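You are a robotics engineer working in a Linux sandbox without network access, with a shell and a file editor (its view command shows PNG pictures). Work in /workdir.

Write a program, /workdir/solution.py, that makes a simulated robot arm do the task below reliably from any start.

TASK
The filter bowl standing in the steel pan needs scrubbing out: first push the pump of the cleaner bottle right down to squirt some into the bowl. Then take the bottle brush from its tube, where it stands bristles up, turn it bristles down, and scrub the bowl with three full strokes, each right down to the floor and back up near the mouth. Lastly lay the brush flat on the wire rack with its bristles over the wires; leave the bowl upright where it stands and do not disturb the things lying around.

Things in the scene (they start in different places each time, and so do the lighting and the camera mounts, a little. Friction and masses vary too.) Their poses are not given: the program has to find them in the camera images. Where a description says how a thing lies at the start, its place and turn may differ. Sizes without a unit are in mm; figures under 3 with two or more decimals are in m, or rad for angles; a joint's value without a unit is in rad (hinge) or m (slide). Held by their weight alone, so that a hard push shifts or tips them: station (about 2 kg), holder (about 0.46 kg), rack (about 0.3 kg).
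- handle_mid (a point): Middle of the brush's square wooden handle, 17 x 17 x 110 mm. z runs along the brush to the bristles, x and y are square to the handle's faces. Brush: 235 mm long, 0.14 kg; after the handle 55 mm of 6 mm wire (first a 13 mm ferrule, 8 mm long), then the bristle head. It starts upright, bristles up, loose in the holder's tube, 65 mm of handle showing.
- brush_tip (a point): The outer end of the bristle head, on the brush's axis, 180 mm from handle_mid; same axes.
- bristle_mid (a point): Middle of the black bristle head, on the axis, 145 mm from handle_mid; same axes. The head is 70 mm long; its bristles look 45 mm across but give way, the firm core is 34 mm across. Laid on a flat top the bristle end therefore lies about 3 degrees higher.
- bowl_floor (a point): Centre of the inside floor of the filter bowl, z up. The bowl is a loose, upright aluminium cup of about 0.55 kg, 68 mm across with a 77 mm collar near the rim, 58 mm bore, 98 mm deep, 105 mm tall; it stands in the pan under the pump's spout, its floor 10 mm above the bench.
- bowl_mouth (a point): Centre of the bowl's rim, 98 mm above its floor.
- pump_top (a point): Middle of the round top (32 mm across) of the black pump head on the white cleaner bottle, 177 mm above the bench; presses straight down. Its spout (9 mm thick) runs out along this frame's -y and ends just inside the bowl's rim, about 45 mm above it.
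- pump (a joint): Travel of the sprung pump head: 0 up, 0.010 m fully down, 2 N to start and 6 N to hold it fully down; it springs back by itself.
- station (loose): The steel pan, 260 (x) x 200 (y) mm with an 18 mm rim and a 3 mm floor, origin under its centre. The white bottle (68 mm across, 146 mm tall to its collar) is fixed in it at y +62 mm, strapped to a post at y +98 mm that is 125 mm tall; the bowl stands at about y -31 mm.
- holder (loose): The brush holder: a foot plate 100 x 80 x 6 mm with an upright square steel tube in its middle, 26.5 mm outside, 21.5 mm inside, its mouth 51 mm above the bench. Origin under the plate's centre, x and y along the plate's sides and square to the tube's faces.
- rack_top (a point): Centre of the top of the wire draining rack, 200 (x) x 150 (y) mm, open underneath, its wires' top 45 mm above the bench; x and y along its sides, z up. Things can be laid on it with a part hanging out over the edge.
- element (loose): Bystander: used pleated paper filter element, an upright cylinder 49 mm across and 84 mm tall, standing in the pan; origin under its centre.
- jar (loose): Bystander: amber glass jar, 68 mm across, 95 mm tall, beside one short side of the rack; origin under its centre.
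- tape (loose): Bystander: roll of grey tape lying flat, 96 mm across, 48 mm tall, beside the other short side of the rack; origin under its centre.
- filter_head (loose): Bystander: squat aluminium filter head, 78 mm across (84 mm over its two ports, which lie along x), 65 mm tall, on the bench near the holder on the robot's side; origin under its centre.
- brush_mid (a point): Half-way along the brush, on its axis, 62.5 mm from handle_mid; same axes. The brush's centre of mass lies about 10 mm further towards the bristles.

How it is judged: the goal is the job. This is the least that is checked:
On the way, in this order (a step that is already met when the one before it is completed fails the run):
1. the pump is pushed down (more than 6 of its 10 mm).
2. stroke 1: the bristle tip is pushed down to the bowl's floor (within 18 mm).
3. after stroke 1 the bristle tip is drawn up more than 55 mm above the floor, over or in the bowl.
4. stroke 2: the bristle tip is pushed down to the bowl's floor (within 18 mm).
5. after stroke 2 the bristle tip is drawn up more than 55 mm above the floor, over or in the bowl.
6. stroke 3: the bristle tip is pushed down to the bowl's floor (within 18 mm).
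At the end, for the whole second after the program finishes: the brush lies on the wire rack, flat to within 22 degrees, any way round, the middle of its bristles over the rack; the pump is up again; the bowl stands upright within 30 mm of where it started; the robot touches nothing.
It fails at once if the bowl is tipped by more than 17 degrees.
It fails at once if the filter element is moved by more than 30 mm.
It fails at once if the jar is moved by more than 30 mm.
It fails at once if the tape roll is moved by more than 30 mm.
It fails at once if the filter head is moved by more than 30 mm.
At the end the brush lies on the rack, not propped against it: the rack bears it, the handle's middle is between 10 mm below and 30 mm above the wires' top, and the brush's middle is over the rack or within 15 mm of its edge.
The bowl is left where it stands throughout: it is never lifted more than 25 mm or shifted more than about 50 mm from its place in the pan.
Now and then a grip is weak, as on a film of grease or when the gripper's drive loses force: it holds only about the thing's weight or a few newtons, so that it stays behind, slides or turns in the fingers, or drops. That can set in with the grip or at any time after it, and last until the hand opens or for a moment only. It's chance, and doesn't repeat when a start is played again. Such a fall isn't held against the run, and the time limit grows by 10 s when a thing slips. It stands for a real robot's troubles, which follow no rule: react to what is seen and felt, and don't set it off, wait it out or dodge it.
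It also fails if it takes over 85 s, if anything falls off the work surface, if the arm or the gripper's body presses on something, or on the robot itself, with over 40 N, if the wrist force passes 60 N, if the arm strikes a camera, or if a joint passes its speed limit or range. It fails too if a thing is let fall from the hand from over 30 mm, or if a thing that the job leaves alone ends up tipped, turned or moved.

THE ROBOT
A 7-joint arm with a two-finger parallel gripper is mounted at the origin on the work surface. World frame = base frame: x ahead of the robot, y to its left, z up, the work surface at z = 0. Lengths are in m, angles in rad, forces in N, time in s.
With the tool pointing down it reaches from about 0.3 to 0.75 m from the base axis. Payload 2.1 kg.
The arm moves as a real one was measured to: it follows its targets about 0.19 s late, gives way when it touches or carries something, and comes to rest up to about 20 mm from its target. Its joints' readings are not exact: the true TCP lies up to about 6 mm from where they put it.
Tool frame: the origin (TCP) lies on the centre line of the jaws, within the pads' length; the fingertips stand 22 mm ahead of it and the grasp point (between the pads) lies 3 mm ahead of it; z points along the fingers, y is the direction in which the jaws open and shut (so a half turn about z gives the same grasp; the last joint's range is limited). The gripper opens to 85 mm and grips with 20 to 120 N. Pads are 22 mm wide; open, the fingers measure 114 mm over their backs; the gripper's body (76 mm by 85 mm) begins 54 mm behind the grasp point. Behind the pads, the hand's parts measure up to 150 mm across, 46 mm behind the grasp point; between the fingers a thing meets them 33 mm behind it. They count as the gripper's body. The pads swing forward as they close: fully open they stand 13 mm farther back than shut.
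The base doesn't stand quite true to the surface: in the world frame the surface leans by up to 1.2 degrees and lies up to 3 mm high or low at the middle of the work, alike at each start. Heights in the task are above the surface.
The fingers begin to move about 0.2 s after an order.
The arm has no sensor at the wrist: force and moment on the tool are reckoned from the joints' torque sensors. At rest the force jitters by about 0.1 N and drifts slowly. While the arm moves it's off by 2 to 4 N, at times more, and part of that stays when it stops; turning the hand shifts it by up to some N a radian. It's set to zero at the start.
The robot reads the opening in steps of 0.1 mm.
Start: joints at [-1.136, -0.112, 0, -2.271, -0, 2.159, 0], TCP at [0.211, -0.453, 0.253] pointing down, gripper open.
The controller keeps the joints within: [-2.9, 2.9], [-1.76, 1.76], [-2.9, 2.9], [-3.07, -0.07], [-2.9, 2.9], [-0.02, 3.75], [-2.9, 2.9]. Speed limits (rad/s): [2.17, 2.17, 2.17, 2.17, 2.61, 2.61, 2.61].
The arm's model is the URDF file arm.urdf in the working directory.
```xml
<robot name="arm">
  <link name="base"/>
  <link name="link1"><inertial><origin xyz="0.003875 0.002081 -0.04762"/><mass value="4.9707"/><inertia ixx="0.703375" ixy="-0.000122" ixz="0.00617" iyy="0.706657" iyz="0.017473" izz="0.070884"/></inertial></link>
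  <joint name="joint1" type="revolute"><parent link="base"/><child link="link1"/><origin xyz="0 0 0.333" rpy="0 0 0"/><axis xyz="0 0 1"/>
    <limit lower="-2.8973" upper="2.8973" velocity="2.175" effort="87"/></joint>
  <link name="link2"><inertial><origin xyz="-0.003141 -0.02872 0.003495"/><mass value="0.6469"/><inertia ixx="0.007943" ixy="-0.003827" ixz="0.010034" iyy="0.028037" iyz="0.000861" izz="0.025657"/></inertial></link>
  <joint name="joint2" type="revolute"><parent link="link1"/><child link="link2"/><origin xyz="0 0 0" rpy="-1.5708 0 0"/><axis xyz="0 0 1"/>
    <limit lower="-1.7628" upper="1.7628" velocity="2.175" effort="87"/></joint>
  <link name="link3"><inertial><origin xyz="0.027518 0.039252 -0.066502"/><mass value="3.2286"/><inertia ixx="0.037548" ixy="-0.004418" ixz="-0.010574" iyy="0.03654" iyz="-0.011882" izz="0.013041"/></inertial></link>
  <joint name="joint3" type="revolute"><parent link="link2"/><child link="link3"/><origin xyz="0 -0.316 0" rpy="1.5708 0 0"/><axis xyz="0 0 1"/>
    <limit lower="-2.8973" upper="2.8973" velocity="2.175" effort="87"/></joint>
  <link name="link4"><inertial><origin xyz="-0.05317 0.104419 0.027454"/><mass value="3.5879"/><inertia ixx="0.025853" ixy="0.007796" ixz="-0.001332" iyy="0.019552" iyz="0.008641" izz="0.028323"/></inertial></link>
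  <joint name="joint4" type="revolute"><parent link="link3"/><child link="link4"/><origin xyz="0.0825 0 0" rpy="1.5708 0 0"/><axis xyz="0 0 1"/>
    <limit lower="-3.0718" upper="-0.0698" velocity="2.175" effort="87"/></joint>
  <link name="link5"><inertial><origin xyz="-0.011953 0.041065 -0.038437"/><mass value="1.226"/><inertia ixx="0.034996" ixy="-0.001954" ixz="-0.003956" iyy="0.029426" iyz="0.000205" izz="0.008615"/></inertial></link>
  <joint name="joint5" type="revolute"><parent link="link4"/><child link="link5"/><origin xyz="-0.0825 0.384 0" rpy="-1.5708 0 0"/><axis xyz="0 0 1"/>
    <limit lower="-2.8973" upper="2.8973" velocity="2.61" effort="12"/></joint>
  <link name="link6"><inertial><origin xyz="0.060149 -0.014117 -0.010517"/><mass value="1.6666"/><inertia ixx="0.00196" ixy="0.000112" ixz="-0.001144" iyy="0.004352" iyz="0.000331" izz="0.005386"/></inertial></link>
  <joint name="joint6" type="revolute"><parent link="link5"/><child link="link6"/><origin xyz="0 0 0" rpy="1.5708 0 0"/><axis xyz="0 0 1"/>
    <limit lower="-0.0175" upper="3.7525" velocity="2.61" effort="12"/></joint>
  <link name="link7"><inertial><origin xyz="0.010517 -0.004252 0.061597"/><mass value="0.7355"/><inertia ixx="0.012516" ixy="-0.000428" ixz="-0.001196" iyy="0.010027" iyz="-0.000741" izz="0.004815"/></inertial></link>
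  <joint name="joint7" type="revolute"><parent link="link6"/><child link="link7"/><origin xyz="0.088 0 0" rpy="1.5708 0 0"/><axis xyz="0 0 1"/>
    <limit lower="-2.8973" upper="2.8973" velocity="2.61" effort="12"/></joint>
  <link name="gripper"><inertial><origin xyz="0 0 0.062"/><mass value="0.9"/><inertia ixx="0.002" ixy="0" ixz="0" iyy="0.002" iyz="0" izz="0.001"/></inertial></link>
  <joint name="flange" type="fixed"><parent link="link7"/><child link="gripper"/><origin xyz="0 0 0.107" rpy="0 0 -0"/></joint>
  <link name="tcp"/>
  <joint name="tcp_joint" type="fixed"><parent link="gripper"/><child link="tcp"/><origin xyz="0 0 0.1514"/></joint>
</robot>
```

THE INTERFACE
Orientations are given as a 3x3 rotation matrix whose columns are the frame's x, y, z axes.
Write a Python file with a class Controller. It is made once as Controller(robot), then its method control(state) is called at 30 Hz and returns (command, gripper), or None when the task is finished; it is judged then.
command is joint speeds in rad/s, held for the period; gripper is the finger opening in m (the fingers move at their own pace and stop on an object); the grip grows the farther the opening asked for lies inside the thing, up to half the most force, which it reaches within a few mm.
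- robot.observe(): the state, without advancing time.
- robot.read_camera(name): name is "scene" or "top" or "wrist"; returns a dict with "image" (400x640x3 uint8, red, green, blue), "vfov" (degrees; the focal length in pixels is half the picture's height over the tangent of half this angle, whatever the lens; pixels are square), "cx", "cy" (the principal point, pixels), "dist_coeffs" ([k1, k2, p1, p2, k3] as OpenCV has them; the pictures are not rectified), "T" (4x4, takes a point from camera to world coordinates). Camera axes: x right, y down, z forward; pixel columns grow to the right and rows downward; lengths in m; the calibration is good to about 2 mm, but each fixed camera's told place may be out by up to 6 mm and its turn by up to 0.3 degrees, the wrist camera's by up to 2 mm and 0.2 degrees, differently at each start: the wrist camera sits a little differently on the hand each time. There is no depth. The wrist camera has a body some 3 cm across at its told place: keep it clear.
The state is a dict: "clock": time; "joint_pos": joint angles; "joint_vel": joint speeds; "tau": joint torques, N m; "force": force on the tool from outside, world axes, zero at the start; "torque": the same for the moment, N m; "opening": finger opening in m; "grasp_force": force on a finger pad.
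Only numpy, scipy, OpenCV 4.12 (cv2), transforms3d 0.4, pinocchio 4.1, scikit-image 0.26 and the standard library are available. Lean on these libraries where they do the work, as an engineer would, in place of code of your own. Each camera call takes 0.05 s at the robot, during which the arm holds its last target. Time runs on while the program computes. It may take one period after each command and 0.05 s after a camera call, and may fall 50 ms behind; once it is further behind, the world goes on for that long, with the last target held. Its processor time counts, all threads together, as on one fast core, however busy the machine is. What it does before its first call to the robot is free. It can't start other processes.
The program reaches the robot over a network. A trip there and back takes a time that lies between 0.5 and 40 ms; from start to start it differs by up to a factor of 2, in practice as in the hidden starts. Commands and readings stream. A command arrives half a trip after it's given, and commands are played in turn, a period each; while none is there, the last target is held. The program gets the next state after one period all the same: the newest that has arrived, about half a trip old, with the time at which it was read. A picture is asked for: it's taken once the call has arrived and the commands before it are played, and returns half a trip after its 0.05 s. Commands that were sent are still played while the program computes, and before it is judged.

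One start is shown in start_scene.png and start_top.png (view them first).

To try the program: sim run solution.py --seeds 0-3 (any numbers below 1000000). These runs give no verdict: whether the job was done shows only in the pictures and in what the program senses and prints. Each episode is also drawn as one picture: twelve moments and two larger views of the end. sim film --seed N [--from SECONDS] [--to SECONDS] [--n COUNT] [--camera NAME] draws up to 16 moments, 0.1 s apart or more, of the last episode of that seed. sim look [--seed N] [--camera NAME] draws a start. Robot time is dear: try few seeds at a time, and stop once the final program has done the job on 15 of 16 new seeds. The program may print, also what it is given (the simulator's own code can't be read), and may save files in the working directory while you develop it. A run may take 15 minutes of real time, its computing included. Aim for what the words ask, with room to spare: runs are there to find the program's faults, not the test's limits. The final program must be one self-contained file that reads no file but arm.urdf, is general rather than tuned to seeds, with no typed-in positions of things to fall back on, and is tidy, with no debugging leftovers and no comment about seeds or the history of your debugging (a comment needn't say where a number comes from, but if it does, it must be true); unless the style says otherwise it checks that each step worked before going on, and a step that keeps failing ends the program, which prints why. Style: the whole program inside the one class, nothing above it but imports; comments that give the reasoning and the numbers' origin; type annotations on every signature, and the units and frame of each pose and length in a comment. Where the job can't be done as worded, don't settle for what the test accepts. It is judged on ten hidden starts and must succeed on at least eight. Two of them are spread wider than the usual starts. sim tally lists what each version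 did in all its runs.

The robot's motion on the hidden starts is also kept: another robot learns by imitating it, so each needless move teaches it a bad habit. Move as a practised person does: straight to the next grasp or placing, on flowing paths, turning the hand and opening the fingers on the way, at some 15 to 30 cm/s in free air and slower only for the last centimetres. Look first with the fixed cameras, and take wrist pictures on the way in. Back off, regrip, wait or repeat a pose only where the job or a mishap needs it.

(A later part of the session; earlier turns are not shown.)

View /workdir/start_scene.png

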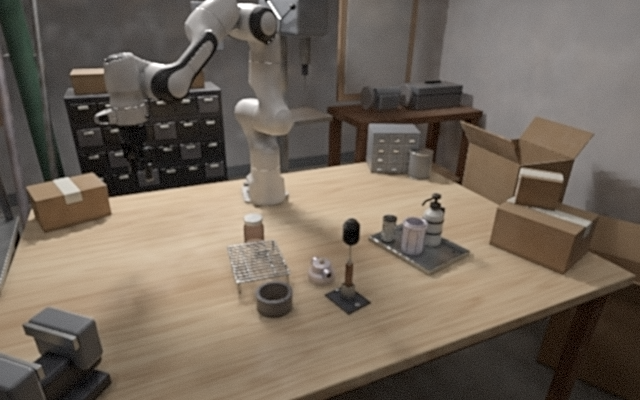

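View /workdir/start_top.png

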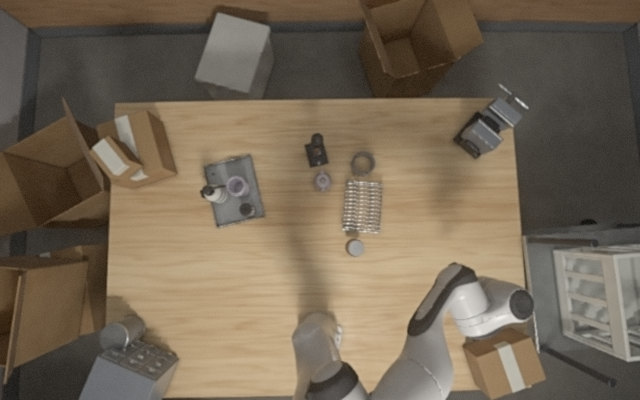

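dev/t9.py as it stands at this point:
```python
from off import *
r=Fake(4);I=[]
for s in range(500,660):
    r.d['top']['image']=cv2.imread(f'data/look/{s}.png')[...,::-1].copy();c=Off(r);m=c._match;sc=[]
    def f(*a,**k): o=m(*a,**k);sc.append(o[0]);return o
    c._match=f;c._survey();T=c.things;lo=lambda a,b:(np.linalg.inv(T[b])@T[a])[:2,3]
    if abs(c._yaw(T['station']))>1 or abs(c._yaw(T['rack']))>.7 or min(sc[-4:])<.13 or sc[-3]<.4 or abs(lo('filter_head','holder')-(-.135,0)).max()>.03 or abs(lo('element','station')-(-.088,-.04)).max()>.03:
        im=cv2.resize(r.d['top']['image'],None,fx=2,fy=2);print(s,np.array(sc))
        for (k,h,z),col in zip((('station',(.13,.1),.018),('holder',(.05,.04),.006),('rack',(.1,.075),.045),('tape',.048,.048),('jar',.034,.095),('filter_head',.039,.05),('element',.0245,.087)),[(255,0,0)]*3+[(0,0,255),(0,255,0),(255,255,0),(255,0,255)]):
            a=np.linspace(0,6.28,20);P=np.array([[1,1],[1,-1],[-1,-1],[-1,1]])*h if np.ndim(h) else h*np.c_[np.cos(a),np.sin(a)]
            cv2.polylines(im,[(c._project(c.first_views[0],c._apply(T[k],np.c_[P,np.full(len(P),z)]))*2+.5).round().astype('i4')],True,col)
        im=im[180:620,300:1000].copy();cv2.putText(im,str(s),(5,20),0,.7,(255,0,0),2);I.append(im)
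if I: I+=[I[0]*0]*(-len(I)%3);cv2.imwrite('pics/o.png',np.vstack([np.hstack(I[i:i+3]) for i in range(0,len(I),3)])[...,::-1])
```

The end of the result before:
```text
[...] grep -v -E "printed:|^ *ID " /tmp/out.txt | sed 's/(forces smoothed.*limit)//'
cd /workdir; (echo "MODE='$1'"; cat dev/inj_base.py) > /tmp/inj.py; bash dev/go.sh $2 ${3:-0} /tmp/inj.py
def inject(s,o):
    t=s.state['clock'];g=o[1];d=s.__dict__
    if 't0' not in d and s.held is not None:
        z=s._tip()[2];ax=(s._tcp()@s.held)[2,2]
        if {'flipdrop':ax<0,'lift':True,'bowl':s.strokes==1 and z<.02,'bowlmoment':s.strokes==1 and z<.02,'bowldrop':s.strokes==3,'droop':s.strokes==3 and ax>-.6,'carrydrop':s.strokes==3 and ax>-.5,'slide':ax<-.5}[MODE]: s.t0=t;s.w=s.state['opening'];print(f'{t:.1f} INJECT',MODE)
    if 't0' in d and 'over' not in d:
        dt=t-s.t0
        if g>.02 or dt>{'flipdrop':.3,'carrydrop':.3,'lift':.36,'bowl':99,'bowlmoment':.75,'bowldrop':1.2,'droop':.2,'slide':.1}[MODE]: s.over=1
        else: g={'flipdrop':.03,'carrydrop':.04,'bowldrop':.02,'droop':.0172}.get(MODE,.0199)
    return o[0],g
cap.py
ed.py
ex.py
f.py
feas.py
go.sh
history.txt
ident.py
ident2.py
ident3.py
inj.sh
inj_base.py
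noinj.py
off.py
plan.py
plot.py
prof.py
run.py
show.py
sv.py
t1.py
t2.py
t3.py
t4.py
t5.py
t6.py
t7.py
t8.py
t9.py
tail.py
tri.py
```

```bash
cd /workdir && cp solution.py dev/v_before_survey.py && cat dev/off.py && time python dev/t9.py
```

View /workdir/pics/o.png

```text
import os;os.environ['OMP_NUM_THREADS']=os.environ['OPENBLAS_NUM_THREADS']='1'
import sys;sys.path[:0]=['.','dev']
import pickle,time,numpy as np,pinocchio as pin,cv2
from solution import Controller
np.set_printoptions(precision=2,suppress=True,linewidth=220)
C=Controller
class Fake:
    def __init__(s,seed,fr=1,dl=.08,ideal=False):
        s.d=pickle.load(open(f'data/s{seed}.pkl','rb'));s.q=s.d['state']['joint_pos'].copy();s.v=np.zeros(7);s.t=0;s.T=[0];s.Q=[s.q.copy()];s.op=.085
        s.m=pin.buildModelFromUrdf('arm.urdf');s.D=s.m.createData();s.fr=fr;s.dl=dl;s.f=np.zeros(7);s.F=np.zeros(3);s.ideal=ideal;s.rec=[]
    def observe(s): return dict(clock=s.t,joint_pos=s.q.copy(),joint_vel=s.v+np.random.randn(7)*.001,force=s.F.copy(),opening=s.op,grasp_force=0)
    def read_camera(s,n): s.adv(np.zeros(7),.06);return s.d[n]
    def adv(s,v,T):
        s.T.append(s.t+T);s.Q.append(s.Q[-1]+v*T);n=int(T/.004)+1;h=T/n;TT=s.T[-8:];QQ=np.array(s.Q[-8:])
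        if s.ideal: s.t+=T;return
        J=pin.computeFrameJacobian(s.m,s.D,s.q,s.m.getFrameId('gripper'),pin.LOCAL_WORLD_ALIGNED)
        K=np.diag(C.JOINT_SPRING)+J.T*C.FLANGE_SPRING*1.1@J;Dm=np.diag(C.JOINT_DAMPER)*.95+J.T*C.FLANGE_DAMPER@J;M=pin.crba(s.m,s.D,s.q)+np.diag(C.ROTOR_INERTIA)*.8;Mi=np.linalg.inv(M+h*Dm)*h
        for i in range(n):
            s.t+=h;tg=np.array([np.interp(s.t-s.dl,TT,x) for x in QQ.T])
            v=s.v+Mi@(K@(tg-s.q)-Dm@s.v+[.3,.6,0,-.3,-.11,.24,-.13]+s.f);fc=C.FRICTION*s.fr
            for it in range(3):
                for j in range(7):
                    f=min(max(s.f[j]-v[j]/Mi[j,j],-fc[j]),fc[j]);v+=Mi[:,j]*(f-s.f[j]);s.f[j]=f
            s.v=v;s.q=s.q+h*v
_P=[]
class Off(Controller):
    layout=None
    def _build_postures(s):
        if not _P: super()._build_postures();_P.append(s.postures)
        s.postures=_P[0]
    def _survey(s):
        if s.layout is None: return super()._survey()
        s.things=dict(s.layout);s.brush=s.things['holder']@s._pose(s.STANDING_Z*s.UP)
    def _measure_station(s): s._picture('wrist');return True
    _measure_brush=_measure_station
    def _sits_still(s): s._picture('wrist');return True
def run(c,r):
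    L=[];G=[.085]*6
    while r.t<85:
        o=c.control(r.observe())
        if o is None:break
        T=c._tcp(r.q);Tr=c._tcp(c._reference());tip=np.array([-.14,0,.01,1])
        L.append(np.r_[r.t,(T-Tr)[:3,3],((T-Tr)@tip)[:3],T[:3,3],o[0],r.v,r.q])
        r.adv(o[0],1/30);G.append(o[1]);g=G[-6]
        if r.ideal: r.q=c._reference(1/30)
        if g<.017 and max(G[20:]+[0])>.04:g=.017
        r.op+=np.clip(g-r.op,-.005,.005);T=c._tcp(r.q);f=0
        if c.held is None:
            p=c._pump_pose()[:3,3]
            if np.linalg.norm(T[:2,3]-p[:2])<.015: f=max(p[2]-T[2,3],0)*1000
        else:
            t=c._apply(T@c.held,(0,0,.18));f=max(.01-t[2],0)*3000 if abs((T@c.held)[2,2])>.5 else max(.066-t[2],0)*3000
        r.F=np.array([0,0,f])
    return np.array(L)
if __name__=='__main__':
    from plot import *
    r=Fake(int(sys.argv[1]));c=Off(r);L=run(c,r);t=L[:,0]
    cv2.imwrite('pics/m.png',np.vstack([plot(t,L[:,1:4]*1e3,'tcp err'),plot(t,L[:,4:7]*1e3,'tip err'),plot(t,L[:,7:10],'pos'),plot(t,np.linalg.norm(np.gradient(L[:,7:10],t,axis=0),axis=1),'speed'),plot(t,L[:,10:17],'cmd'),plot(t,L[:,17:24],'v'),plot(t,L[:,24:31],'q')]))
504 [0.6  0.62 0.55 0.57 0.18 0.18 0.02 0.03 0.54 0.41]
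505 [0.6  0.64 0.47 0.49 0.13 0.13 0.06 0.11 0.52 0.39]
509 [0.6  0.61 0.49 0.53 0.11 0.12 0.05 0.02 0.44 0.44]
510 [0.49 0.5  0.48 0.51 0.11 0.11 0.06 0.04 0.46 0.27]
517 [0.53 0.57 0.53 0.55 0.13 0.13 0.07 0.01 0.47 0.47]
526 [0.44 0.45 0.44 0.46 0.1  0.1  0.04 0.03 0.51 0.31]
536 [0.56 0.61 0.51 0.54 0.17 0.17 0.03 0.05 0.36 0.44]
538 [0.51 0.53 0.48 0.5  0.16 0.16 0.18 0.64 0.38 0.32]
551 [0.64 0.66 0.47 0.49 0.12 0.13 0.06 0.   0.5  0.45]
587 [0.6  0.6  0.61 0.66 0.1  0.11 0.22 0.53 0.5  0.4 ]
631 [0.66 0.67 0.63 0.68 0.12 0.12 0.02 0.03 0.59 0.48]
632 [0.6  0.6  0.36 0.37 0.11 0.11 0.06 0.02 0.48 0.28]
640 [0.63 0.67 0.54 0.58 0.14 0.14 0.04 0.08 0.38 0.33]
654 [0.61 0.63 0.48 0.52 0.14 0.13 0.12 0.03 0.14 0.49]

real	0m26.401s
user	0m25.244s
sys	0m0.804s
```

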